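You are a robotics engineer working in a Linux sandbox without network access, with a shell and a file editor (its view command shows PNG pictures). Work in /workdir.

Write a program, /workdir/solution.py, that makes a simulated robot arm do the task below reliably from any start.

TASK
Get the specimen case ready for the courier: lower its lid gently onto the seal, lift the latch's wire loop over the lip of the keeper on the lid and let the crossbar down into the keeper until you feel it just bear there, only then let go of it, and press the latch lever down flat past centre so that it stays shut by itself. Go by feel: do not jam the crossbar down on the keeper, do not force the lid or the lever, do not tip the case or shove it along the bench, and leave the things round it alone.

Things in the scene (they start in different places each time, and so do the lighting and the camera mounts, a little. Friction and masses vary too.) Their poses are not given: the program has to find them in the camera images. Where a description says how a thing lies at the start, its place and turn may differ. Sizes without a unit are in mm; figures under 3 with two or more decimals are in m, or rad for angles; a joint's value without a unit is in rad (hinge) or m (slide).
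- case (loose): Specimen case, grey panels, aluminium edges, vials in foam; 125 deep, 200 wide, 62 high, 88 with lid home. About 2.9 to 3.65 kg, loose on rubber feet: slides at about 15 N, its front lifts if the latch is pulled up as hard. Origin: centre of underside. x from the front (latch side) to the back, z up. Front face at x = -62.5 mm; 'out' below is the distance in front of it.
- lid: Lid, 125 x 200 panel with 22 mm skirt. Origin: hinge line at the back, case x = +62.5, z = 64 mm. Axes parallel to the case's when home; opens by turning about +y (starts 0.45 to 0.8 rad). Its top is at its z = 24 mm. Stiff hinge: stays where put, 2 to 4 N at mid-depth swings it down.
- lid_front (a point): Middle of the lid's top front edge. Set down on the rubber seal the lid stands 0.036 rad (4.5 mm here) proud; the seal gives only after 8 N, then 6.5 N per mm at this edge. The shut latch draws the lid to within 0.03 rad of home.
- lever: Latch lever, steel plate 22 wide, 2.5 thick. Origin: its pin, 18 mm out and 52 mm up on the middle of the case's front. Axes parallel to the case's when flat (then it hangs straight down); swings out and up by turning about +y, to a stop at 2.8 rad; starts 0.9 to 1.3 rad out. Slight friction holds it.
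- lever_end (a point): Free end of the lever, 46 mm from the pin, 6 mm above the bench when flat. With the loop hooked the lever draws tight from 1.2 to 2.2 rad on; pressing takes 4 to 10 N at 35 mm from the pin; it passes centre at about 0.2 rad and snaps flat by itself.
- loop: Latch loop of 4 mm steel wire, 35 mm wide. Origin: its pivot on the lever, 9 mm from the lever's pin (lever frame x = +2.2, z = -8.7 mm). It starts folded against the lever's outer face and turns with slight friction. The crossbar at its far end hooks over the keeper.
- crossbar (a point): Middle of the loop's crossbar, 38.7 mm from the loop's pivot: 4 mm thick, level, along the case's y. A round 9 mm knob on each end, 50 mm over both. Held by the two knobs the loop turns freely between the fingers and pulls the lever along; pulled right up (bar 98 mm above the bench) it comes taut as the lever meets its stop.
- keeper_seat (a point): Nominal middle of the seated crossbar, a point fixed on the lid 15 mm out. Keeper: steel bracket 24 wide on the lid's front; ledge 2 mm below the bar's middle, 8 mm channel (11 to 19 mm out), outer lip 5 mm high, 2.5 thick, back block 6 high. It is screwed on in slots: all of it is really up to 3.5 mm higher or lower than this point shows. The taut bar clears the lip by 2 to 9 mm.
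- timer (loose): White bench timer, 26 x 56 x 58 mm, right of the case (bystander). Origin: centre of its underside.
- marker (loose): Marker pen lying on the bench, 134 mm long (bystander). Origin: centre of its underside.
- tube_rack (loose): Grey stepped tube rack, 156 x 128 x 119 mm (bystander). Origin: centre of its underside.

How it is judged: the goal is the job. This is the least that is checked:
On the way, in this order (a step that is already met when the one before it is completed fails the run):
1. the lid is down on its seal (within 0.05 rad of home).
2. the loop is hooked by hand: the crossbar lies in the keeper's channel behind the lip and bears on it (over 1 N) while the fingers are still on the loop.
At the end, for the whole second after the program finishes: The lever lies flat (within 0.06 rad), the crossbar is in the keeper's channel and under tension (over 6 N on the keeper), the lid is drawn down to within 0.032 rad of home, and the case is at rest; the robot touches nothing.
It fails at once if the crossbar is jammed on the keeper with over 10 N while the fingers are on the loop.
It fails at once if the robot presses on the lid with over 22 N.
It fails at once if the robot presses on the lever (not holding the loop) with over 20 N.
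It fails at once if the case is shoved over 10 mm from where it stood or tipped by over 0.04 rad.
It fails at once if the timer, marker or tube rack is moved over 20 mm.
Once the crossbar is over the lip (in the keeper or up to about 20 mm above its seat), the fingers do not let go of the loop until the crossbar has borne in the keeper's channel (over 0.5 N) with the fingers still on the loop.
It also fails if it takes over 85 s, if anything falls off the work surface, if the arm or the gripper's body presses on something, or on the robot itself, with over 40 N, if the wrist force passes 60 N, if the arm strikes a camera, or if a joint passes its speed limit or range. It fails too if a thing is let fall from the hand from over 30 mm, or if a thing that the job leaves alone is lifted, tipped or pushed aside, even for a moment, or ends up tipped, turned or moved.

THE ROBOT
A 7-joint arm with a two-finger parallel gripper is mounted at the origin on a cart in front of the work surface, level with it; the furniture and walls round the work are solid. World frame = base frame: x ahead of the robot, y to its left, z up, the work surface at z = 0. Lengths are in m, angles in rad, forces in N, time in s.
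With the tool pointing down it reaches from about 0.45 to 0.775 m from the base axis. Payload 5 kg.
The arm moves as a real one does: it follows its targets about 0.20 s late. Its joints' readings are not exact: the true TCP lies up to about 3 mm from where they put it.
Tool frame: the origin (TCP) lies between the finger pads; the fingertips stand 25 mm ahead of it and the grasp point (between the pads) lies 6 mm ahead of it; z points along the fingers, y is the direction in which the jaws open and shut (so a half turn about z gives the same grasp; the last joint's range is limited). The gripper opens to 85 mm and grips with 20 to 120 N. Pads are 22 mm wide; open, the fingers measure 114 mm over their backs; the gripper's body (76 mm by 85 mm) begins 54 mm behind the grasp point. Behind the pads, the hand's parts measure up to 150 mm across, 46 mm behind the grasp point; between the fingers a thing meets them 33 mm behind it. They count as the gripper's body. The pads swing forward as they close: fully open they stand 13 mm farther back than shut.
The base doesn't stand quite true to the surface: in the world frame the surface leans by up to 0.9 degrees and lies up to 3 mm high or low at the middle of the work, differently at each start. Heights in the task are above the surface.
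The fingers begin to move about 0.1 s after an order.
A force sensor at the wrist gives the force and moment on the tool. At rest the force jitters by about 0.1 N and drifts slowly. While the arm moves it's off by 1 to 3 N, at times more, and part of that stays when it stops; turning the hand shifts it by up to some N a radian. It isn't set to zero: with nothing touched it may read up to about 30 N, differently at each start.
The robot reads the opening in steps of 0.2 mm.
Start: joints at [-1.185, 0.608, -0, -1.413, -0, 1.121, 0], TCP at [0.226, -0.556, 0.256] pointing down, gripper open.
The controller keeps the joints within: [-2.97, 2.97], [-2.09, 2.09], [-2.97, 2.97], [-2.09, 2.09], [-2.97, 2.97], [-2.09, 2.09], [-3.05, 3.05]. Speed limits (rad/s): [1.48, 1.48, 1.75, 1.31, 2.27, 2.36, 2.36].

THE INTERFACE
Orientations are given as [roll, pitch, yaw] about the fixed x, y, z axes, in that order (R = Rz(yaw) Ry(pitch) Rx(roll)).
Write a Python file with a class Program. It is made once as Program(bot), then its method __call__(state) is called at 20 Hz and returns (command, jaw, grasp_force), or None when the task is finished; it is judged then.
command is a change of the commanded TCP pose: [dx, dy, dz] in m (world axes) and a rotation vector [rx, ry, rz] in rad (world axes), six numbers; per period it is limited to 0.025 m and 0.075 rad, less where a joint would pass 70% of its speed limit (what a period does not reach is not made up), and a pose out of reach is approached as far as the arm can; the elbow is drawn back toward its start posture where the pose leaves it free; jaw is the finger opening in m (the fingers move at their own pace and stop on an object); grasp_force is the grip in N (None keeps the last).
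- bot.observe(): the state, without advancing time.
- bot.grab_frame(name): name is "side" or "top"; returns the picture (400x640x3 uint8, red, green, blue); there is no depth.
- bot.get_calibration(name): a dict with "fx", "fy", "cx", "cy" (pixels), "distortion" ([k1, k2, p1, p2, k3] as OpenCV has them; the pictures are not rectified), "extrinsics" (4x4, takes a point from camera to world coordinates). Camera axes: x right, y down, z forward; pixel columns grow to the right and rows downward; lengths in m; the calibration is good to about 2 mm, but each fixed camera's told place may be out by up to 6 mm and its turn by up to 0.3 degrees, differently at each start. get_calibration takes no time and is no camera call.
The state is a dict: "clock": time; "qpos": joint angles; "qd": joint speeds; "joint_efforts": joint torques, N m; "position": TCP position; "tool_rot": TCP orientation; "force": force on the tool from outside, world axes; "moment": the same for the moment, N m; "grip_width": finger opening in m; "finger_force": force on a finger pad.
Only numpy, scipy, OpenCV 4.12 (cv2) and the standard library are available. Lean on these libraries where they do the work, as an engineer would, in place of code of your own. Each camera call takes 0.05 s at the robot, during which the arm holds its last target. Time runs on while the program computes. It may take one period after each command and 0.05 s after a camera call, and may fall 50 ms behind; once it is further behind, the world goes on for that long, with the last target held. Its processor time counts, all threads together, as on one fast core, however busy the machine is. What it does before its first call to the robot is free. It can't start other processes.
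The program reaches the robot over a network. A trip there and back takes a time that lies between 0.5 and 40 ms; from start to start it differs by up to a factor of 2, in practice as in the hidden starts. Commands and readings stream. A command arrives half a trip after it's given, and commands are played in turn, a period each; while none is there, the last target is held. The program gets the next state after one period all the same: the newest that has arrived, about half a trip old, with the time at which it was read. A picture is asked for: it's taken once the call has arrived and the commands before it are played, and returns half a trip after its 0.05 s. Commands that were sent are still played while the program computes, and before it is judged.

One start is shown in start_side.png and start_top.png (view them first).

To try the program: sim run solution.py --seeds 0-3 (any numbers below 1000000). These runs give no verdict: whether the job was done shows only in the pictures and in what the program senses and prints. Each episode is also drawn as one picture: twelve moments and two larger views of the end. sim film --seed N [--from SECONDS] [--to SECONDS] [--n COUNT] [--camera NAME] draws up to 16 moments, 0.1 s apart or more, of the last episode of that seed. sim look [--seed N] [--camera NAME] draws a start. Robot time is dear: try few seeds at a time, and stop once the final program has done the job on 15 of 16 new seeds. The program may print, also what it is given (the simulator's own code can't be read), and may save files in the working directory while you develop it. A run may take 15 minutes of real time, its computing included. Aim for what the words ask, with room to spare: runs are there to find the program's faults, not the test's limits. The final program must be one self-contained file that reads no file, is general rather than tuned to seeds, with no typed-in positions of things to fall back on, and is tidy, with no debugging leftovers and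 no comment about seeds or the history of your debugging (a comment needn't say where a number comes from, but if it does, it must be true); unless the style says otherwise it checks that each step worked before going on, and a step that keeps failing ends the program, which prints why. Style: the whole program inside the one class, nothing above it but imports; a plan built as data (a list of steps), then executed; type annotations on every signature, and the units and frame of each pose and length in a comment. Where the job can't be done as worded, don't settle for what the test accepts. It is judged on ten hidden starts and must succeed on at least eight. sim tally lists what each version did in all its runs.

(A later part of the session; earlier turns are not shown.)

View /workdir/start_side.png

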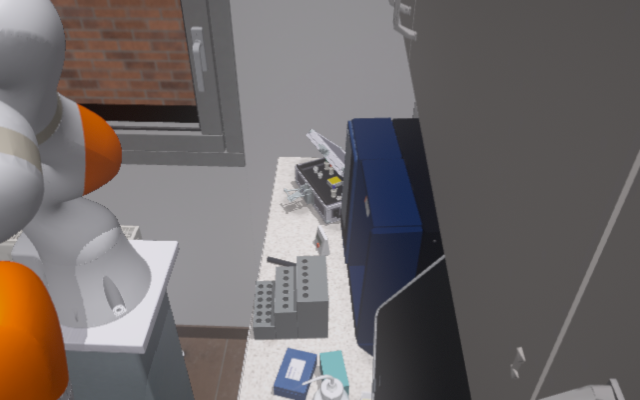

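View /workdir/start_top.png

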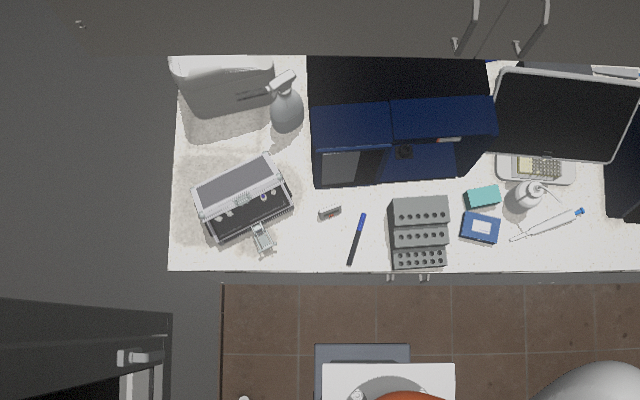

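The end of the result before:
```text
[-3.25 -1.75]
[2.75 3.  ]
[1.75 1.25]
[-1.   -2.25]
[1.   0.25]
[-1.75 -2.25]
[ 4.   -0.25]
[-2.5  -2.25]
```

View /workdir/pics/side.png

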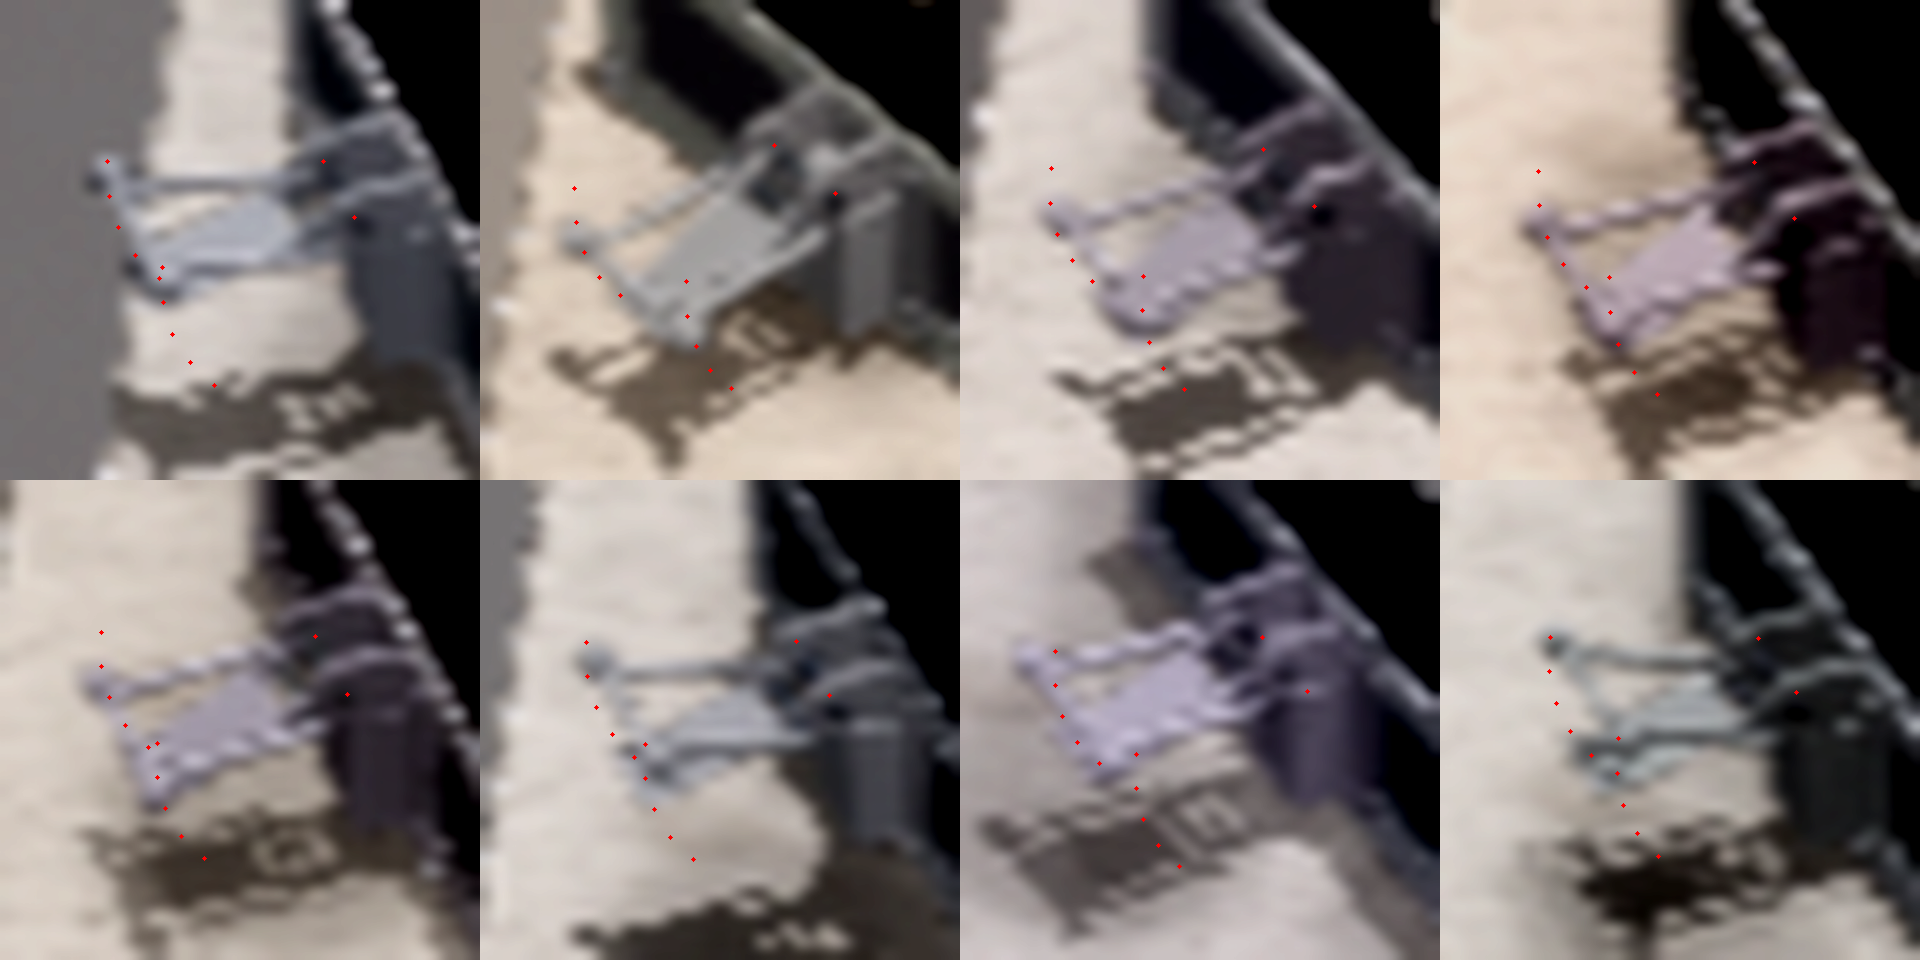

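```bash
cd /workdir; cat > exp.py <<'E'
import numpy as np, pickle
from scipy.spatial.transform import Rotation as Ro
PS=np.array([0.4997,0.351,0.3826,0.7273])
class Program:
    def __init__(s,bot):
        s.bot=bot;s.g=None;s.log=[];s.jaw=0.;s.tag=''
    def __call__(s,st):
        s.st=st
        if s.g is None:
            s.p=st['position'].copy();s.R=Ro.from_euler('xyz',st['tool_rot']);s.g=s.run()
        s.log.append(dict(st,cmd=s.p.copy(),tag=s.tag))
        r=next(s.g,None)
        if r is None: pickle.dump(s.log,open('exp.pkl','wb'));return None
        return r,s.jaw,30
    def to(s,p,R=None):
        R=s.R if R is None else R
        d=np.r_[p-s.p,(R*s.R.inv()).as_rotvec()];s.p=np.array(p);s.R=R;return d
    def wait(s,t):
        for _ in range(int(t*20)):yield np.zeros(6)
    def line(s,p,T):
        a=s.p.copy();n=int(T*20)
        for i in range(1,n+1):yield s.to(a+(p-a)*(1-np.cos(np.pi*i/n))/2)
    def run(s):
        C=Ro.from_euler('z',PS[2]);W=lambda x,y,z:C.apply([x,y,z])+[PS[0],PS[1],0]
        lid=lambda a,r,h=0:W(.0625-r*np.cos(a)+.024*np.sin(a)+.011,0,.064+r*np.sin(a)+.024*np.cos(a)+.025+h)
        e=lid(PS[3]+.25,.108)
        a0=np.arctan2(s.p[1],s.p[0]);r0=np.hypot(*s.p[:2]);z0=s.p[2];a1=np.arctan2(e[1],e[0]);r1=np.hypot(*e[:2])
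        s.tag='transit'
        for i in range(1,71):
            t=(1-np.cos(np.pi*i/70))/2;b=min(1,np.sin(np.pi*t)*1.3)
            r=(r0+(r1-r0)*t)*(1-b)+.45*b;a=a0+(a1-a0)*t
            yield s.to(np.array([r*np.cos(a),r*np.sin(a),z0+(.27-z0)*t]),Ro.from_euler('xyz',[np.pi,0,a0+(PS[2]-a0)*t]))
        yield from s.wait(1)
        for v in(.002,.008):
          for ax in range(3):
            for sg in(1,-1):
                s.tag=f'{v} {ax} {sg}'
                for i in range(25):yield s.to(s.p+C.apply(np.eye(3)[ax])*sg*v/20)
                yield from s.wait(.5)
        s.tag='app';yield from s.line(e,1.5);yield from s.wait(.5)
        s.tag='arc'
        for a in np.linspace(PS[3]+.25,.14,100):yield s.to(lid(a,.108))
        s.tag='seal';yield from s.wait(.5);f0=s.st['force']
        for i in range(200):
            if (s.st['force']-f0)[2]>5:break
            yield s.to(s.p+[0,0,-.003/20])
        s.tag='hold';yield from s.wait(1)
        z=s.st['position'][2]
        s.tag='up';yield from s.line(s.p+[0,0,.015],1)
        yield from s.line(W(-.115,0,z+.015),1.5);yield from s.line(W(-.115,0,z-.014),1);yield from s.wait(.5)
        s.tag='front';f0=s.st['force']
        for i in range(250):
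            if C.inv().apply(s.st['force']-f0)[0]<-4:break
            yield s.to(s.p+C.apply([.003/20,0,0]))
        s.tag='hold';yield from s.wait(1)
        s.tag='back';yield from s.line(s.p+C.apply([-.01,0,0]),1);yield from s.wait(1)
E
sim run exp.py --seeds 0
cat > pl.py <<'E'
import pickle,numpy as np,cv2,sys
from scipy.spatial.transform import Rotation as Ro
def plot(L,yaw,t0=0,t1=99,out='pics/plot.png'):
    L=[l for l in L if t0<=l['clock']<=t1];C=Ro.from_euler('z',yaw).inv()
    t=np.array([l['clock'] for l in L]);g=lambda k:np.array([l[k] for l in L])
    F=C.apply(g('force'));P=C.apply(g('position'))*1e3;E=C.apply(g('cmd'))*1e3-P
    rows=[('F',F-F[0]),('pos',P-P[-1]),('cmd-pos',np.clip(E,-4,4)),('M',C.apply(g('moment')-g('moment')[0]))]
    W,H=1900,[520,250,250,200];im=np.full((sum(H),W,3),255,np.uint8);y0=0
    X=lambda t_:(50+(t_-t[0])/(t[-1]-t[0])*(W-60))
    for (n,D),h in zip(rows,H):
        lo,hi=D.min(),D.max();Y=lambda v:y0+h-10-(v-lo)/(hi-lo+1e-9)*(h-20)
        st=min([s for s in(.02,.05,.1,.2,.5,1,2,5,10,20,50,100,200,500) if (hi-lo)/s<h/22])
        for v in np.arange(np.ceil(lo/st)*st,hi,st):
            cv2.line(im,(50,int(Y(v))),(W,int(Y(v))),(225,)*3);cv2.putText(im,f'{v:.3g}' if abs(v)>1e-9 else '0',(0,int(Y(v))+4),0,.4,(0,0,0))
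        for k,c in enumerate([(0,0,255),(0,160,0),(255,0,0)]):cv2.polylines(im,[np.c_[X(t),Y(D[:,k])].astype(np.int32)],False,c,1,cv2.LINE_AA)
        cv2.putText(im,n,(55,y0+40),0,.6,(0,0,0));y0+=h;cv2.line(im,(0,y0),(W,y0),(0,0,0))
    j=0
    for i in range(1,len(L)):
        if L[i]['tag']!=L[i-1]['tag']:
            x=int(X(t[i]));cv2.line(im,(x,0),(x,y0),(190,)*3);cv2.putText(im,f"{L[i]['tag']} {t[i]:.1f}",(x+2,12+13*(j%3)),0,.4,(0,0,0));j+=1
    cv2.imwrite(out,im)
if __name__=='__main__':
    L=pickle.load(open(sys.argv[1],'rb'));plot(L,L[-1]['tool_rot'][2],*map(float,sys.argv[2:4]),*sys.argv[4:])
E
python3 pl.py exp.pkl 3 26 pics/p1.png; python3 pl.py exp.pkl 25 99 pics/p2.png; ls pics
```

View /workdir/pics/p1.png

View /workdir/pics/p2.png

```text
seed 0: ran (50.57 s)
  peaks (forces smoothed over 0.04 s; joint_speed as a share of its limit): {'wrist_N': 15.33, 'joint_speed': 0.52}
seed 0 drawn, picture: /workdir/pics/film_9_0.png
1 run
a.png
b.png
film_9_0.png
look_1.png
p1.png
p2.png
side.png
side0.png
top.png
top0.png
```

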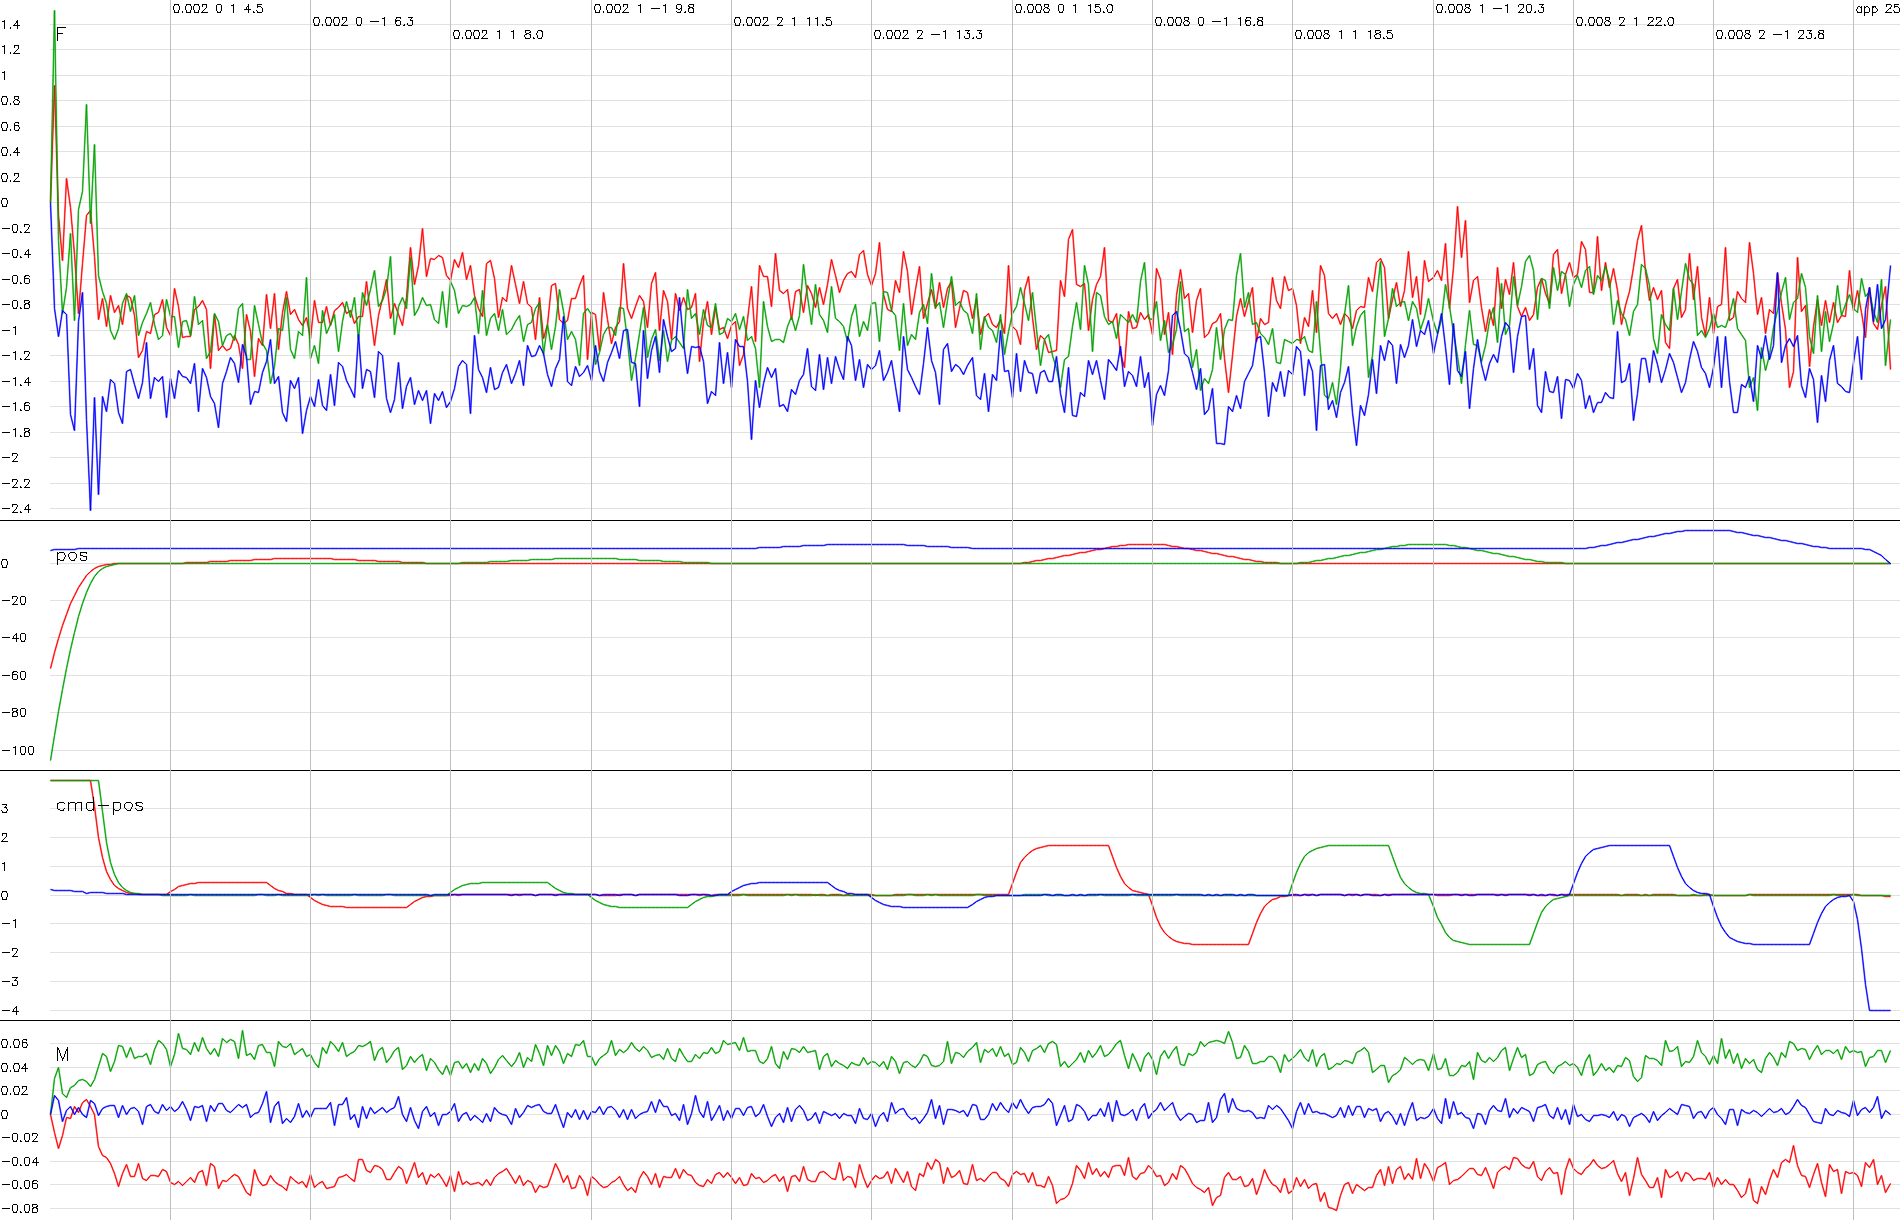

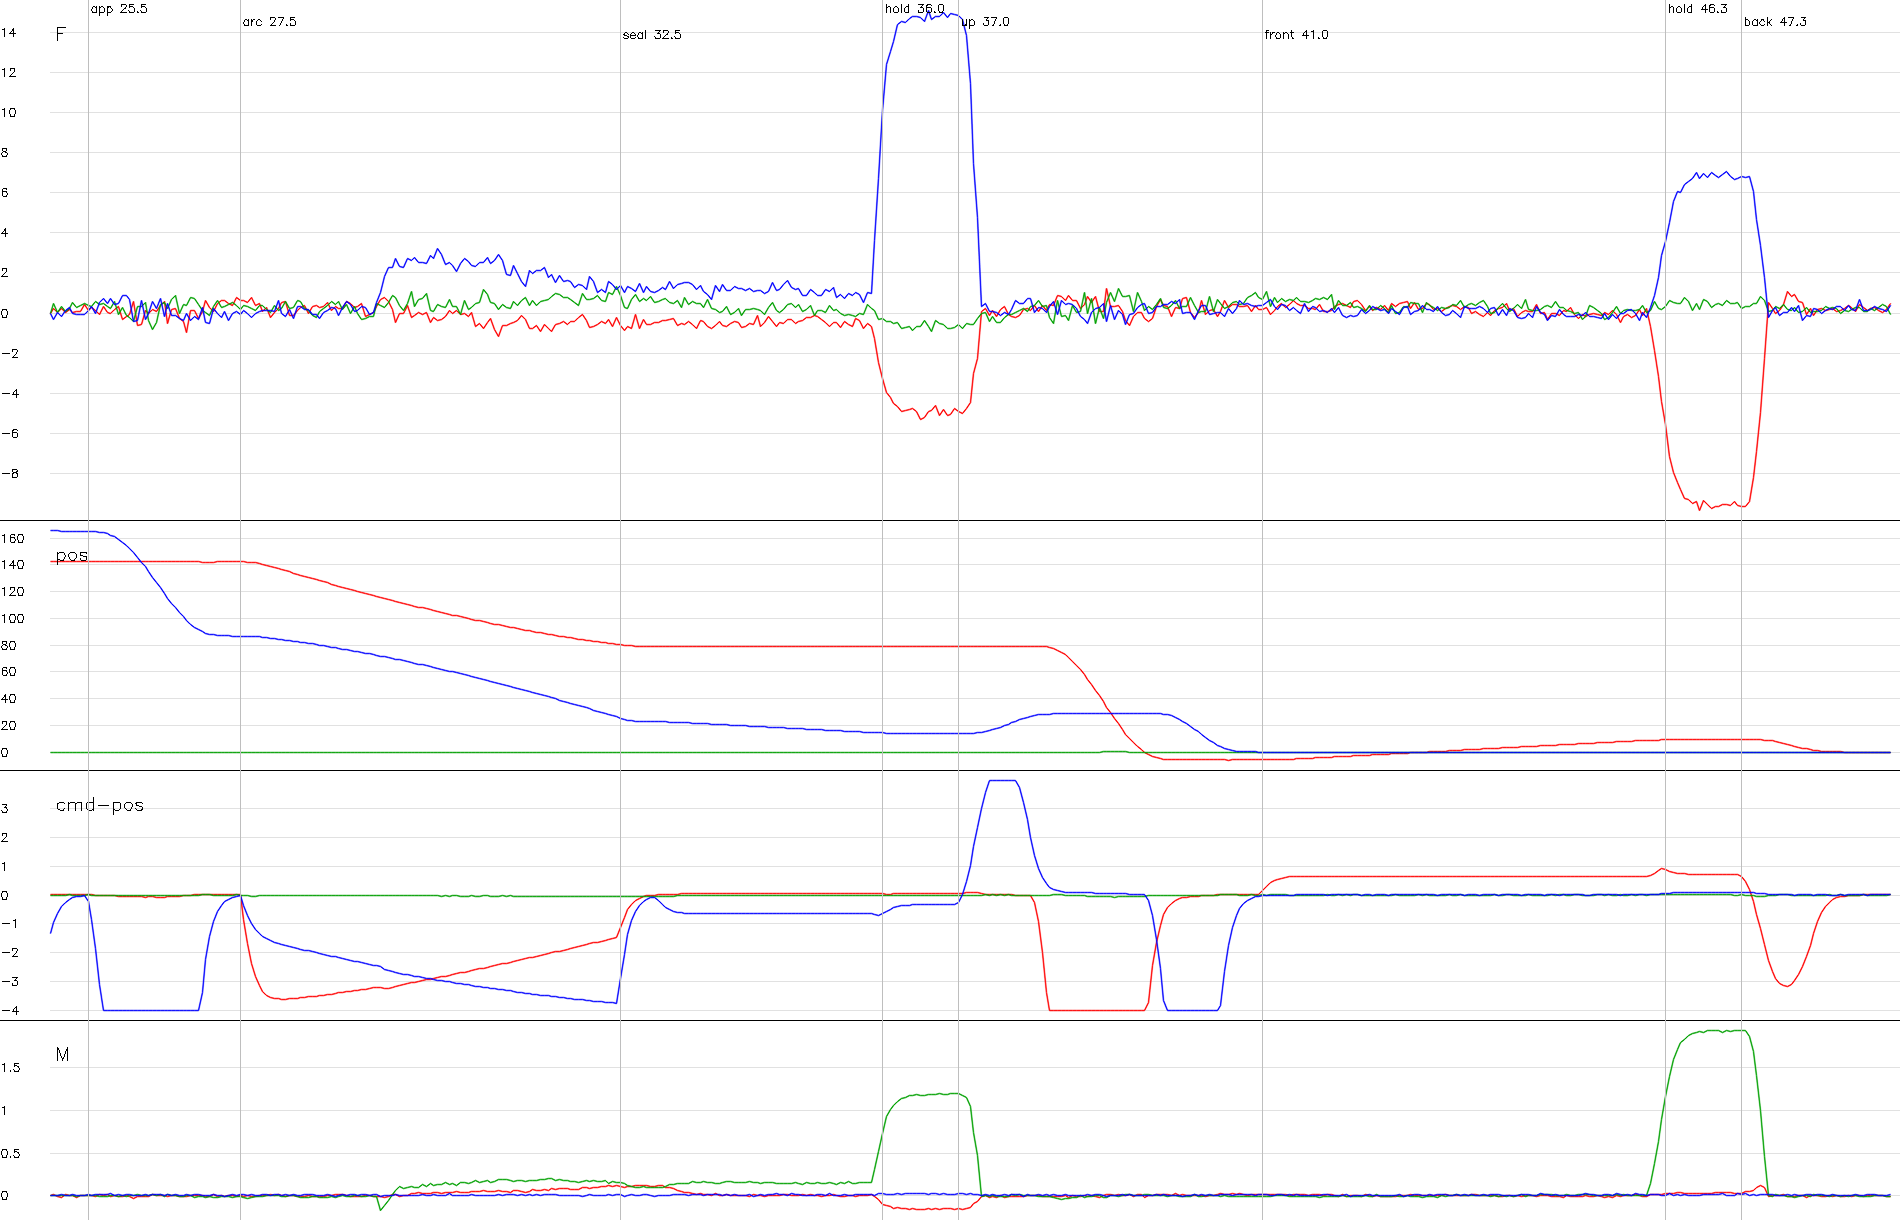

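```bash
cd /workdir; cat > solution.py <<'E'
from collections import deque
from collections.abc import Callable, Generator
from typing import Any, NamedTuple

import cv2
import numpy as np
from numpy.typing import ArrayLike
from scipy.ndimage import map_coordinates
from scipy.optimize import least_squares
from scipy.spatial.transform import Rotation


class Program:
    """Shuts the specimen case: lowers the lid, hooks the loop, presses the lever flat.

    The top camera gives the case's pose to about 10 mm; touches on the lid, the keeper and
    the knobs then correct its height, depth and side position.

    Frames and units
      world: the robot's base frame, in m.
      latch frame: (out, side, up) in mm. Origin: the middle of the bottom edge of the case's
        front; out points away from the case, side along the crossbar.
      tip: the point midway between the ends of the shut fingers, in the latch frame.
      tilt: how far the top of the hand leans outward, away from the case.
    Angles are in rad, forces in N, times in s, speeds in mm/s.
    """

    Motion = Generator[np.ndarray, None, Any]  # yields one robot command a period

    class Fault(Exception):
        """A step's check failed."""

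    class Step(NamedTuple):
        name: str
        action: Callable[[], Generator]  # returns a line on what it measured
        tries: int

    OUT, SIDE, UP = np.eye(3)  # the latch frame's axes
    PERIOD = 0.05  # s

    # Robot.
    TIP_AHEAD = 25.0  # mm, tip ahead of the TCP along the tool
    PAD_HALF = 11.0  # mm, half a pad's width
    WRIST_TO_TIP = 0.299  # m, along the tool
    SHOULDER = np.array([0.0, 0.0, 0.36])  # m, world
    WRIST_NEAREST = 0.418  # m from the shoulder, just short of the elbow's limit
    SWING_RADIUS = 0.45  # m from the base axis, while the hand swings across the bench
    SWING_HEIGHT = 0.27  # m, world z of the TCP at the end of that swing
    GRIP = 30.0  # N
    SIDE_GIVE = 0.01  # mm of sideways yielding per N and period while the loop is held

    # Case. Positions are in the latch frame, in mm.
    HINGE = np.array([-125.0, 0.0, 64.0])
    LID_TOP = 24.0  # mm above the hinge line, square to the lid
    LID_ON_SEAL = 0.036  # rad
    LID_PUSH = 106.0  # mm along the lid from the hinge, where the tip pushes
    PANEL_HALF = (48.5, 87.0)  # mm, half depth and half width of the lid's grey panel
    RIM = (-0.6, 62.0)  # (out, up) of the front edge of the dark inside
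    LIP_FACE = 20.8  # out of the lip's outer face, lid on the seal
    SEAT = 14.3  # out of the channel's middle, lid on the seal
    CHANNEL_PLAY = 2.0  # mm each way for the bar in the channel
    SEAT_HEIGHTS = (84.0, 91.5)  # up of the seated bar, keeper at its lowest and highest
    PIN = np.array([18.0, 0.0, 52.0])
    LEVER_LENGTH = 46.0  # mm from the pin
    LEVER_PUSH = 35.5  # mm from the pin, where the tip pushes
    LEVER_HALF = 1.25  # mm, half the plate's thickness
    BAR_RADIUS = 2.0  # mm
    KNOB_SPAN = 50.0  # mm
    BAR_FOLDED = 45.7  # mm from the pin to the bar, loop folded on the lever
    BAR_PARKED = 36.0  # up of the bar when it is gripped, just below its lowest start
    BAR_TAUT = 98.0  # up of the bar when it is pulled right up
    TIP_FROM_BAR = np.array([2.0, 0.0, -15.0])  # mm, latch frame, while the knobs are held

    def __init__(self, bot: Any) -> None:
        self.bot = bot
        self.camera = bot.get_calibration("top")
        self.state: dict[str, Any] = {}
        self.forces: deque[np.ndarray] = deque(maxlen=16)  # N, world axes, newest last
        self.zero = np.zeros(3)  # N, world axes: the reading with nothing touched
        self.origin = np.zeros(3)  # m, world: the latch frame's origin
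        self.axes = Rotation.identity()  # latch frame to world
        self.lid_angle = 0.0
        self.sent_position = np.zeros(3)  # m, world: the commanded TCP
        self.sent_rotation = Rotation.identity()  # world
        self.tip = np.zeros(3)  # mm, latch frame: the commanded tip
        self.tilt = 0.0
        self.jaw = 0.0  # mm, commanded opening
        self.holding = False
        self.hook_shifts = iter((0.0, 2.5, -2.5))  # mm out from SEAT, one for each try
        self.peak_press = 0.0  # N
        self.plan = [
            self.Step("find the case", self.find_case, 3),
            self.Step("swing over the case", self.swing_over, 1),
            self.Step("lower the lid", self.lower_lid, 1),
            self.Step("feel for the keeper", self.feel_keeper, 2),
            self.Step("park the crossbar", self.park_bar, 1),
            self.Step("grip the knobs", self.grip_knobs, 2),
            self.Step("lift the loop", self.lift_loop, 1),
            self.Step("hook the loop", self.hook_loop, 3),
            self.Step("let go of the loop", self.let_go, 1),
            self.Step("press the lever", self.press_lever, 2),
            self.Step("withdraw", self.withdraw, 1),
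        ]
        self.run = self.execute()

    def __call__(self, state: dict[str, Any]) -> tuple[np.ndarray, float, float] | None:
        self.state = state
        self.forces.append(np.array(state["force"]))
        command = next(self.run, None)
        return None if command is None else (command, self.jaw / 1000, self.GRIP)

    def execute(self) -> Motion:
        """Works through the plan; a step that uses up its tries ends the program."""
        for step in self.plan:
            for _ in range(step.tries):
                try:
                    report = yield from step.action()
                except self.Fault as fault:
                    print(f"{self.state['clock']:5.1f} s  {step.name} FAILED: {fault}")
                else:
                    print(f"{self.state['clock']:5.1f} s  {step.name}: {report}")
                    break
            else:
                print(f"Stopped: could not {step.name} in {step.tries} tries.")
                return
        print("The case is latched.")

    def check(self, ok: bool, reason: str) -> None:
        if not ok:
            raise self.Fault(reason)

    # ---------------------------------------------------------------- the steps

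    def find_case(self) -> Motion:
        """Fits the case's pose and lid angle to the top picture."""
        grey = np.mean([self.bot.grab_frame("top") for _ in range(2)], axis=(0, 3))
        fits = [self.fit_case(grey, guess) for guess in self.guess_cases(grey)]
        yield np.zeros(6)
        self.check(bool(fits), "nothing like the lid's panel is in the picture")
        share, (x, y, yaw, self.lid_angle) = max(fits, key=lambda fit: fit[0])
        self.check(share > 0.75, f"only {share:.0%} of the case's edges match")
        self.origin = np.array([x, y, 0.0])
        self.axes = Rotation.from_euler("z", yaw)
        return (f"front at ({x:.3f}, {y:.3f}) m, facing {yaw:.2f} rad, "
                f"lid at {self.lid_angle:.2f} rad, {share:.0%} of edges match")

    def swing_over(self) -> Motion:
        """Swings the hand, drawn in toward the base, to above the open lid."""
        self.sent_position = np.array(self.state["position"])
        self.sent_rotation = Rotation.from_euler("xyz", self.state["tool_rot"])
        self.tip = self.tip_on_lid(self.lid_angle + 0.18)
        self.tip[2] = (self.SWING_HEIGHT - self.origin[2]) * 1000 - self.TIP_AHEAD
        end, end_rotation = self.tcp_pose()
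        # Cylinder coordinates in the world: radius (m), bearing (rad), height (m).
        first, last = (np.array([np.hypot(p[0], p[1]), np.arctan2(p[1], p[0]), p[2]])
                       for p in (self.sent_position, end))
        turn = (self.sent_rotation * end_rotation.inv()).as_rotvec()
        self.zero = self.forces[-1]
        for s in self.ease(2.0 * abs(last[1] - first[1])):
            radius, bearing, z = first + s * (last - first)
            radius += min(1.0, 1.3 * np.sin(np.pi * s)) * (self.SWING_RADIUS - radius)
            yield self.send(np.array([radius * np.cos(bearing), radius * np.sin(bearing), z]),
                            Rotation.from_rotvec((1 - s) * turn) * end_rotation)
            self.check(np.linalg.norm(self.force()) < 25, "the hand met something")
        yield from self.wait(0.7)
        self.zero = self.reading()
        # The controller drops what it can't reach in a period: start again from the true pose.
        self.sent_position = np.array(self.state["position"])
        self.sent_rotation = Rotation.from_euler("xyz", self.state["tool_rot"])
        miss = np.linalg.norm(self.felt_tip() - self.tip)
        self.check(miss < 10, f"the hand is {miss:.0f} mm off its place")
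        return f"{miss:.1f} mm off"

    def lower_lid(self) -> Motion:
        """Swings the lid down with the shut fingers; meeting the seal fixes the height."""
        arc = [self.tip_on_lid(a) for a in np.linspace(self.lid_angle + 0.18, 0.13, 30)]
        yield from self.move([arc[0]], 80)
        yield from self.move(arc, 22)
        yield from self.wait(0.3)
        touch = yield from self.feel(-self.UP, 20, 2.5, 2.5)
        self.check(touch is not None, "the lid never met its seal")
        error = touch[2] - self.tip_on_lid(self.LID_ON_SEAL)[2]
        self.check(error < 9, f"the lid stopped {error:.0f} mm above its seal")
        self.shift_frame(error * self.UP)
        return f"on the seal, {error:+.1f} mm from the expected height"

    def feel_keeper(self) -> Motion:
        """Touches the lip from outside: this fixes the depth and shows that the lid is down."""
        face = self.LIP_FACE + self.PAD_HALF
        clear, level = 108.0, 80.0  # mm up: over the keeper; below the lowest lip's top
        yield from self.move([[self.tip[0], 0, clear], [face + 15, 0, clear],
                              [face + 15, 0, level]], 55)
        yield from self.tare()
        touch = yield from self.feel(-self.OUT, 30, 4.0, 1.5)
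        self.check(touch is not None, "no keeper in front of the lid")
        self.shift_frame((touch[0] - face) * self.OUT)
        return f"{touch[0] - face:+.1f} mm from the expected depth"

    def park_bar(self) -> Motion:
        """Nudges the crossbar down to a set height, so that its place in the hand is known."""
        out = self.parked_bar()[0] + 7  # mm; keeps the tip off the loop's sloping legs
        yield from self.move([[out, 0, self.tip[2]], [out, 0, 65]], 55)
        yield from self.move([[out, 0, self.BAR_PARKED + self.BAR_RADIUS]], 20)
        yield from self.wait(0.3)
        load = np.linalg.norm(self.force())
        self.check(load < 4, f"the loop resists with {load:.1f} N")
        yield from self.move([self.tip + 8 * self.UP], 25)
        return f"gave way at {load:.1f} N"

    def grip_knobs(self) -> Motion:
        """Closes slowly round the knobs; the first pad to touch fixes the side position."""
        yield from self.set_jaw(84.0)
        yield from self.move([self.parked_bar() + self.TIP_FROM_BAR], 30)
        yield from self.tare()
        while self.jaw > self.KNOB_SPAN and abs(self.force(1)[1]) < 1.3:
            self.jaw -= 8.0 * self.PERIOD
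            yield self.aim(self.tip)
        error = np.sign(self.force(1)[1]) * (self.opening() - self.KNOB_SPAN) / 2
        if self.jaw <= self.KNOB_SPAN:
            error = 0.0
        self.jaw = self.opening()
        self.shift_frame(error * self.SIDE)
        yield self.aim(self.tip + np.clip(error, -1.5, 1.5) * self.SIDE)
        yield from self.move([self.parked_bar() + self.TIP_FROM_BAR], 20)
        self.holding = True
        while self.jaw > self.KNOB_SPAN - 3:
            self.jaw -= (20.0 if self.jaw > self.KNOB_SPAN + 3 else 8.0) * self.PERIOD
            yield self.aim(self.tip)
        self.jaw = self.KNOB_SPAN - 10
        yield from self.wait(0.5)
        self.holding = self.has_knobs()
        self.check(self.holding, f"the fingers closed to {self.opening():.1f} mm")
        return f"{error:+.1f} mm from the expected side position, {self.opening():.1f} mm wide"

    def lift_loop(self) -> Motion:
        """Carries the bar round the pin, slack, and feels it come taut outside the lip."""
        start = self.parked_bar() - self.PIN
        angles = np.linspace(np.arctan2(start[0], -start[2]), 2.87, 30)
        radii = np.interp(angles, [angles[0], angles[0] + 0.4], [self.BAR_FOLDED, 42.0])
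        arc = [self.round_pin(a, r) + self.TIP_FROM_BAR for a, r in zip(angles, radii)]
        yield from self.move(arc, 25)
        yield from self.wait(0.3)
        touch = yield from self.feel(self.UP, 10, 2.0, 2.0, back=0.5)
        self.check(touch is not None and self.has_knobs(), "the loop never came taut")
        bar = touch - self.TIP_FROM_BAR
        error = bar[2] - (self.PIN[2] + np.sqrt(self.BAR_FOLDED**2 - (bar[0] - self.PIN[0])**2))
        self.check(abs(error) < 4, f"the loop came taut {error:+.1f} mm from its top")
        self.shift_frame(error * self.UP)
        return f"taut {error:+.1f} mm from the expected height"

    def hook_loop(self) -> Motion:
        """Takes the bar over the lip and down; feels the lip from behind; lets the bar bear."""
        over = self.BAR_TAUT - 1.0  # mm up: just slack
        out = self.SEAT + next(self.hook_shifts)
        if self.tip[0] - self.TIP_FROM_BAR[0] < self.LIP_FACE + 4:
            yield from self.move([[self.tip[0], 0, over + self.TIP_FROM_BAR[2]]], 8)
        path = np.array([[self.LIP_FACE + 3, 0, over], [out, 0, over]])
        yield from self.move(path + self.TIP_FROM_BAR, 10, limit=6)
        low, high = self.SEAT_HEIGHTS
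        yield from self.wait(0.2)
        touch = yield from self.feel(-self.UP, over - high - 1.5, 3.0, 2.0)
        if touch is None:
            touch = yield from self.feel(-self.UP, high - low + 4, 1.2, 1.5)
        self.check(touch is not None, "the bar met no keeper")
        seat = touch[2] - self.TIP_FROM_BAR[2]
        yield from self.wait(0.3)
        lip = yield from self.feel(self.OUT, 2 * self.CHANNEL_PLAY + 1, 2.0, 1.5)
        self.check(lip is not None, "the bar is not behind the lip")
        play = lip[0] - touch[0]
        yield from self.move([[lip[0] - self.CHANNEL_PLAY, 0, touch[2] + 0.7]], 5, limit=6)
        yield from self.tare()
        touch = yield from self.feel(-self.UP, 5, 0.7, 1.5, back=0.0)
        self.check(touch is not None, "the bar does not bear in the channel")
        load = yield from self.bear(3.0)
        self.check(load > 1.8 and self.has_knobs(), f"the bar bears with only {load:.1f} N")
        return f"seat {seat:.1f} mm up, lip {play:.1f} mm further out, bearing {load:.1f} N"

    def let_go(self) -> Motion:
        """Opens, takes the hand clear of the loop and shuts it above the lever's end."""
        self.holding = False
        yield from self.set_jaw(self.KNOB_SPAN + 14)
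        yield from self.move([self.tip_on_lever(2.35)[0] + 12 * self.UP], 40)
        yield from self.set_jaw(0.0)
        return "the hand is clear"

    def press_lever(self) -> Motion:
        """Follows the lever down past centre, then feels that it lies flat."""
        yield from self.tare()
        tips, tilts = zip(*(self.tip_on_lever(a) for a in np.linspace(2.35, 0.12, 60)))
        self.peak_press = 0.0
        yield from self.move(tips, 15, limit=15, tilts=tilts)
        yield from self.wait(0.3)
        peak = self.peak_press
        touch = yield from self.feel(-self.OUT, 8, 3.0, 2.0)
        self.check(touch is not None, "the tip missed the lever")
        angle = (touch[0] - self.tip_on_lever(0.0)[0][0]) / self.LEVER_PUSH
        self.check(abs(angle) < 0.08, f"the lever stands at {angle:.2f} rad")
        self.check(peak > 2.5, f"the latch drew no tension ({peak:.1f} N on the lever)")
        return f"took {peak:.1f} N, lies at {angle:+.2f} rad"

    def withdraw(self) -> Motion:
        away = self.tip + [15, 0, 5]
        yield from self.move([away, away + 110 * self.UP], 70, tilts=[self.tilt, 0.0])
        yield from self.wait(0.3)
        return "the hand is clear"

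    # ---------------------------------------------------------------- geometry

    def on_lid(self, angle: float, along: ArrayLike, side: ArrayLike) -> np.ndarray:
        """Latch-frame points (mm) on the lid's top, `along` mm from the hinge."""
        points = np.stack(np.broadcast_arrays(along, side, self.LID_TOP), axis=-1)
        return self.HINGE + Rotation.from_euler("y", -angle).apply(points)

    def tip_on_lid(self, angle: float) -> np.ndarray:
        """The tip (mm, latch frame) whose outer edge rests on the lid at this angle."""
        return self.on_lid(angle, self.LID_PUSH, 0.0) - self.PAD_HALF * self.OUT

    def round_pin(self, angle: float, radius: float) -> np.ndarray:
        """The latch-frame point `radius` mm from the pin, swung out from straight down."""
        return self.PIN + radius * np.array([np.sin(angle), 0.0, -np.cos(angle)])

    def parked_bar(self) -> np.ndarray:
        """The crossbar (mm, latch frame) after park_bar."""
        angle = np.arccos((self.PIN[2] - self.BAR_PARKED) / self.BAR_FOLDED)
        return self.round_pin(angle, self.BAR_FOLDED)

    def tip_on_lever(self, angle: float) -> tuple[np.ndarray, float]:
        """The tip (mm, latch frame) and tilt that hold the lever at this angle.

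        Above level the flat of the tip rests on the lever's end. Below, the tip's inner edge
        pushes, and the hand leans out, as far as the elbow allows, to clear the keeper.
        """
        if angle > np.pi / 2:
            return self.round_pin(angle, self.LEVER_PUSH + self.PAD_HALF) + self.LEVER_HALF * self.UP, 0.0
        edge = self.round_pin(angle, self.LEVER_PUSH)
        edge += self.LEVER_HALF * np.array([np.cos(angle), 0.0, np.sin(angle)])
        for tilt in np.linspace(min(0.38, 0.32 * (np.pi / 2 - angle)), 0.0, 80):
            tip = edge + self.PAD_HALF * np.array([np.cos(tilt), 0.0, -np.sin(tilt)])
            wrist = self.origin + self.axes.apply(tip / 1000 + self.WRIST_TO_TIP * self.shank(tilt))
            if np.linalg.norm(wrist - self.SHOULDER) > self.WRIST_NEAREST:
                break
        return tip, tilt

    def shank(self, tilt: float) -> np.ndarray:
        """Unit vector from the tip to the wrist, in the latch frame."""
        return np.array([np.sin(tilt), 0.0, np.cos(tilt)])

    def tcp_pose(self) -> tuple[np.ndarray, Rotation]:
        """The TCP's position (m) and rotation in the world for the commanded tip and tilt."""
        tcp = self.tip + self.TIP_AHEAD * self.shank(self.tilt)
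        return (self.origin + self.axes.apply(tcp / 1000),
                self.axes * Rotation.from_euler("y", np.pi + self.tilt))

    def shift_frame(self, shift: np.ndarray) -> None:
        """Moves the latch frame by `shift` (mm, its own axes), leaving the hand where it is."""
        self.origin = self.origin + self.axes.apply(shift / 1000)
        self.tip = self.tip - shift

    # ---------------------------------------------------------------- sensing

    def felt_tip(self) -> np.ndarray:
        """The measured tip (mm, latch frame)."""
        ahead = Rotation.from_euler("xyz", self.state["tool_rot"]).apply([0, 0, self.TIP_AHEAD])
        return self.axes.inv().apply((self.state["position"] - self.origin) * 1000 + ahead)

    def reading(self, count: int = 5) -> np.ndarray:
        """The mean of the last raw force readings (N, world axes)."""
        return np.mean(list(self.forces)[-count:], axis=0)

    def force(self, count: int = 2) -> np.ndarray:
        """The force on the hand (N, latch axes), averaged over `count` periods."""
        return self.axes.inv().apply(self.reading(count) - self.zero)

    def opening(self) -> float:
        """The measured finger opening, mm."""
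        return self.state["grip_width"] * 1000

    def has_knobs(self) -> bool:
        return abs(self.opening() - self.KNOB_SPAN) < 3 and self.state["finger_force"] > 5

    # ---------------------------------------------------------------- motion

    def send(self, position: np.ndarray, rotation: Rotation) -> np.ndarray:
        """The command that takes the TCP's target to this world pose (m)."""
        command = np.r_[position - self.sent_position,
                        (rotation * self.sent_rotation.inv()).as_rotvec()]
        self.sent_position, self.sent_rotation = position, rotation
        return command

    def aim(self, tip: np.ndarray) -> np.ndarray:
        """The command for this tip (mm, latch frame). A held loop steers the hand sideways."""
        if self.holding:
            self.shift_frame(self.SIDE_GIVE * self.force()[1] * self.SIDE)
        self.tip = np.array(tip, dtype=float)
        return self.send(*self.tcp_pose())

    def ease(self, duration: float) -> np.ndarray:
        """Progress from 0 to 1, one value a period, speeding up and slowing down smoothly."""
        count = max(4, round(duration / self.PERIOD))
        to_end = np.minimum(np.arange(1, count + 1), np.arange(count, 0, -1))
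        pace = np.minimum(to_end, max(4, count / 5))
        return np.cumsum(pace) / pace.sum()

    def wait(self, duration: float) -> Motion:
        for _ in range(round(duration / self.PERIOD)):
            yield self.aim(self.tip) if self.holding else np.zeros(6)

    def tare(self) -> Motion:
        """Lets the arm settle and takes the force it then reads as zero."""
        yield from self.wait(0.55)
        self.zero = self.reading()

    def set_jaw(self, opening: float) -> Motion:
        """Moves the free fingers to `opening` mm."""
        self.jaw = opening
        for _ in range(round(3.0 / self.PERIOD)):
            yield self.aim(self.tip)
            if abs(self.opening() - opening) < 2:
                return
        raise self.Fault(f"the fingers stopped at {self.opening():.0f} mm")

    def move(self, tips: ArrayLike, speed: float, limit: float = 8.0,
             tilts: ArrayLike | None = None) -> Motion:
        """Takes the tip through `tips` (mm, latch frame); backs off and fails above `limit` N."""
        points = np.vstack([self.tip, tips])
        leans = np.r_[self.tilt, np.full(len(points) - 1, self.tilt) if tilts is None else tilts]
        lengths = np.r_[0, np.cumsum(np.linalg.norm(np.diff(points, axis=0), axis=1))]
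        for along in lengths[-1] * self.ease(lengths[-1] / speed):
            self.tilt = np.interp(along, lengths, leans)
            yield self.aim([np.interp(along, lengths, column) for column in points.T])
            force = self.force()
            load = np.linalg.norm(force)
            self.peak_press = max(self.peak_press, load)
            if load > limit:
                yield self.aim(self.felt_tip() + force / load)
                yield from self.wait(0.4)
                raise self.Fault(f"met {load:.1f} N on the way")

    def feel(self, direction: np.ndarray, reach: float, speed: float, threshold: float,
             back: float = 1.0) -> Motion:
        """Creeps up to `reach` mm until the opposing force steps up by `threshold` N.

        Returns the tip at the touch (mm, latch frame), having backed off by `back` mm, or None.
        The step is taken against the recent readings, which leaves out drift and steady friction.
        """
        against = self.axes.apply(-direction)
        loads = deque([self.reading(3) @ against] * 14, maxlen=14)
        ceiling = loads[0] + threshold + 2.5  # N; catches a contact that builds up slowly
        stride = speed * self.PERIOD
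        for _ in range(round(reach / stride)):
            yield self.aim(self.tip + stride * direction)
            loads.append(self.forces[-1] @ against)
            if loads[-1] > min(np.median(list(loads)[:10]) + threshold, ceiling):
                touch = self.felt_tip()
                yield self.aim(self.tip + ((touch - self.tip) @ direction - back) * direction)
                return touch
        return None

    def bear(self, load: float) -> Motion:
        """Holds the bar down with `load` N for a moment; returns the force reached."""
        for _ in range(round(1.0 / self.PERIOD)):
            yield self.aim(self.tip + 0.003 * (self.force()[2] - load) * self.UP)
        return self.force(5)[2]

    # ---------------------------------------------------------------- vision
    # A case pose is (x, y, yaw, lid angle): the latch frame in the world, in m and rad.

    def camera_matrix(self) -> np.ndarray:
        c = self.camera
        return np.array([[c["fx"], 0, c["cx"]], [0, c["fy"], c["cy"]], [0, 0, 1]])

    def project(self, pose: np.ndarray, points: np.ndarray) -> np.ndarray:
        """Pixels of latch-frame points (mm) for this case pose."""
        world = Rotation.from_euler("z", pose[2]).apply(points / 1000) + [pose[0], pose[1], 0]
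        to_camera = np.linalg.inv(self.camera["extrinsics"])
        pixels, _ = cv2.projectPoints(world, cv2.Rodrigues(to_camera[:3, :3])[0], to_camera[:3, 3],
                                      self.camera_matrix(), self.camera["distortion"])
        return pixels.reshape(-1, 2)

    def unproject(self, pixels: np.ndarray, height: float) -> np.ndarray:
        """World x, y (m) where the pixels' rays meet the plane z = height (m)."""
        flat = cv2.undistortPoints(pixels.astype(float).reshape(-1, 1, 2), self.camera_matrix(),
                                   self.camera["distortion"]).reshape(-1, 2)
        to_world = self.camera["extrinsics"]
        rays = np.c_[flat, np.ones(len(flat))] @ to_world[:3, :3].T
        return to_world[:2, 3] + rays[:, :2] * (height - to_world[2, 3]) / rays[:, 2:]

    def edge_points(self, lid_angle: float, grow: float = 0.0) -> np.ndarray:
        """Latch-frame points (mm) round the lid's panel and along the front of the dark inside.

        All are dark-to-bright edges; `grow` (mm) moves the points toward the bright side.
        """
        middle, (deep, wide) = -self.HINGE[0] / 2, self.PANEL_HALF
        spread = np.linspace(-0.85, 0.85, 20)
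        edges = [self.on_lid(lid_angle, middle + sign * (deep + grow), wide * spread)
                 for sign in (-1, 1)]
        edges += [self.on_lid(lid_angle, middle + deep * spread, sign * (wide + grow))
                  for sign in (-1, 1)]
        rim = [[self.RIM[0] + grow, sign * side, self.RIM[1]]
               for sign in (-1, 1) for side in np.linspace(25, 85, 16)]
        return np.vstack(edges + [rim])

    def find_edges(self, grey: np.ndarray, pose: np.ndarray,
                   reach: float) -> tuple[np.ndarray, np.ndarray, np.ndarray]:
        """The strongest edge within `reach` pixels of each model point: pixel, normal, contrast."""
        pixels = self.project(pose, self.edge_points(pose[3]))
        normals = self.project(pose, self.edge_points(pose[3], 1.0)) - pixels
        normals /= np.linalg.norm(normals, axis=1, keepdims=True)
        offsets = np.arange(-reach, reach + 0.01, 0.1)
        bright, dark = (
            map_coordinates(grey, (pixels + (offsets[:, None, None] + gap) * normals).T[::-1], order=1)
            for gap in (0.7, -0.7))
        contrast = bright - dark
        return pixels + offsets[contrast.argmax(axis=1), None] * normals, normals, contrast.max(axis=1)

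    def guess_cases(self, grey: np.ndarray) -> list[np.ndarray]:
        """A rough case pose for each darker patch with the size and shape of the lid's panel."""
        guesses, centres = [], []
        for level in range(60, 230, 10):
            mask = cv2.morphologyEx((grey < level).astype(np.uint8), cv2.MORPH_OPEN, np.ones((3, 3)))
            for contour in cv2.findContours(mask, cv2.RETR_LIST, cv2.CHAIN_APPROX_SIMPLE)[0]:
                if not 600 < cv2.contourArea(contour) < 6000:
                    continue
                outline = (self.unproject(contour, 0.12) * 1000).astype(np.float32)  # mm, world
                _, (deep, wide), degrees = cv2.minAreaRect(outline)
                if deep > wide:
                    deep, wide, degrees = wide, deep, degrees + 90
                if not (160 < wide < 195 and 35 < deep < 110
                        and cv2.contourArea(outline) > 0.75 * deep * wide):
                    continue
                centre = np.array(cv2.minAreaRect(contour)[0])
                if all(np.linalg.norm(centre - seen) > 2 for seen in centres):
                    centres.append(centre)
                    guesses.append(self.guess_pose(grey, centre, np.radians(degrees)))
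        return guesses

    def guess_pose(self, grey: np.ndarray, centre: np.ndarray, yaw: float) -> np.ndarray:
        """The best-matching pose with the panel's middle at this pixel, latch toward the robot."""
        if self.unproject(centre, 0.12)[0] @ [np.cos(yaw), np.sin(yaw)] > 0:
            yaw += np.pi
        poses = []
        for angle in np.arange(0.35, 0.95, 0.03):
            middle = Rotation.from_euler("z", yaw).apply(self.on_lid(angle, -self.HINGE[0] / 2, 0.0))
            front = self.unproject(centre, middle[2] / 1000)[0] - middle[:2] / 1000
            poses.append(np.r_[front, yaw, angle])
        return max(poses, key=lambda pose: self.find_edges(grey, pose, 1.0)[2].mean())

    def fit_case(self, grey: np.ndarray, pose: np.ndarray) -> tuple[float, np.ndarray]:
        """Refines a case pose; returns it with the share of model points that lie on an edge."""
        for reach in (2.5, 1.5, 1.5):
            found, normals, contrast = self.find_edges(grey, pose, reach)

            def misses(trial: np.ndarray) -> np.ndarray:
                return ((self.project(trial, self.edge_points(trial[3])) - found) * normals).sum(axis=1)

            pose = least_squares(misses, pose, loss="soft_l1", f_scale=0.3, x_scale="jac",
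                                 max_nfev=12).x
        return float(np.mean((np.abs(misses(pose)) < 0.8) & (contrast > 12))), pose
E
cat > tail.py <<'E'

import pickle, os
_P=Program
class Program(_P):
    def __init__(s,bot):
        super().__init__(bot);s.log=[];s.tag='';s.frames=[]
        def wrap(st):
            def f():
                s.tag=st.name.split()[0];return st.action()
            return st._replace(action=f)
        s.plan=[wrap(p) for p in s.plan]
    def __call__(s,st):
        cmd=s.sent_position.copy() if s.sent_position.any() else st['position']
        r=super().__call__(st)
        s.log.append(dict(st,cmd=cmd,tag=s.tag,tip=s.felt_tip(),f=s.force(1),jaw=s.jaw,tilt=s.tilt))
        if r is None:
            k=len(os.listdir('logs'));pickle.dump(s.log,open(f'logs/{k}.pkl','wb'));print('log',k)
        return r
E
mkdir -p logs; cat > tv.py <<'E'
import pickle,numpy as np,time,solution,glob
for k in range(len(glob.glob('d/*.pkl'))):
    d=pickle.load(open(f'd/{k}.pkl','rb'))
    class B:
        def get_calibration(s,n):return d['cal'][n]
    p=solution.Program(B());g=np.mean(d['top'][:2],(0,3));t=time.time()
    f=[p.fit_case(g,x) for x in p.guess_cases(g)]
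    print(k,round(time.time()-t,2),[(round(a,2),b.round(4).tolist()) for a,b in sorted(f,key=lambda x:-x[0])[:3]],len(f))
E
python3 tv.py
```

```text
0 0.07 [(1.0, [0.4416, 0.3277, 3.5232, 0.7283]), (0.54, [0.3575, 0.2881, 3.526, 0.9159])] 2
1 0.04 [(1.0, [0.4475, 0.3028, 3.8698, 0.5547])] 1
2 0.07 [(1.0, [0.4595, 0.2729, 3.7374, 0.4619]), (0.24, [0.078, 0.0468, 3.1758, 0.9908])] 2
3 0.04 [(1.0, [0.4767, 0.2872, 3.6204, 0.447])] 1
4 0.08 [(1.0, [0.4658, 0.321, 3.5456, 0.6598]), (0.59, [0.3746, 0.2779, 3.5425, 0.9851])] 2
5 0.07 [(1.0, [0.4705, 0.3611, 3.5524, 0.6457]), (0.54, [0.3815, 0.3141, 3.5594, 0.9392])] 2
6 0.07 [(1.0, [0.4999, 0.3247, 3.662, 0.7963]), (0.43, [0.4345, 0.2854, 3.6559, 0.7191])] 2
7 0.08 [(1.0, [0.4819, 0.3496, 3.6078, 0.5258]), (0.33, [0.0787, 0.0578, 3.1402, 1.0139])] 2
```

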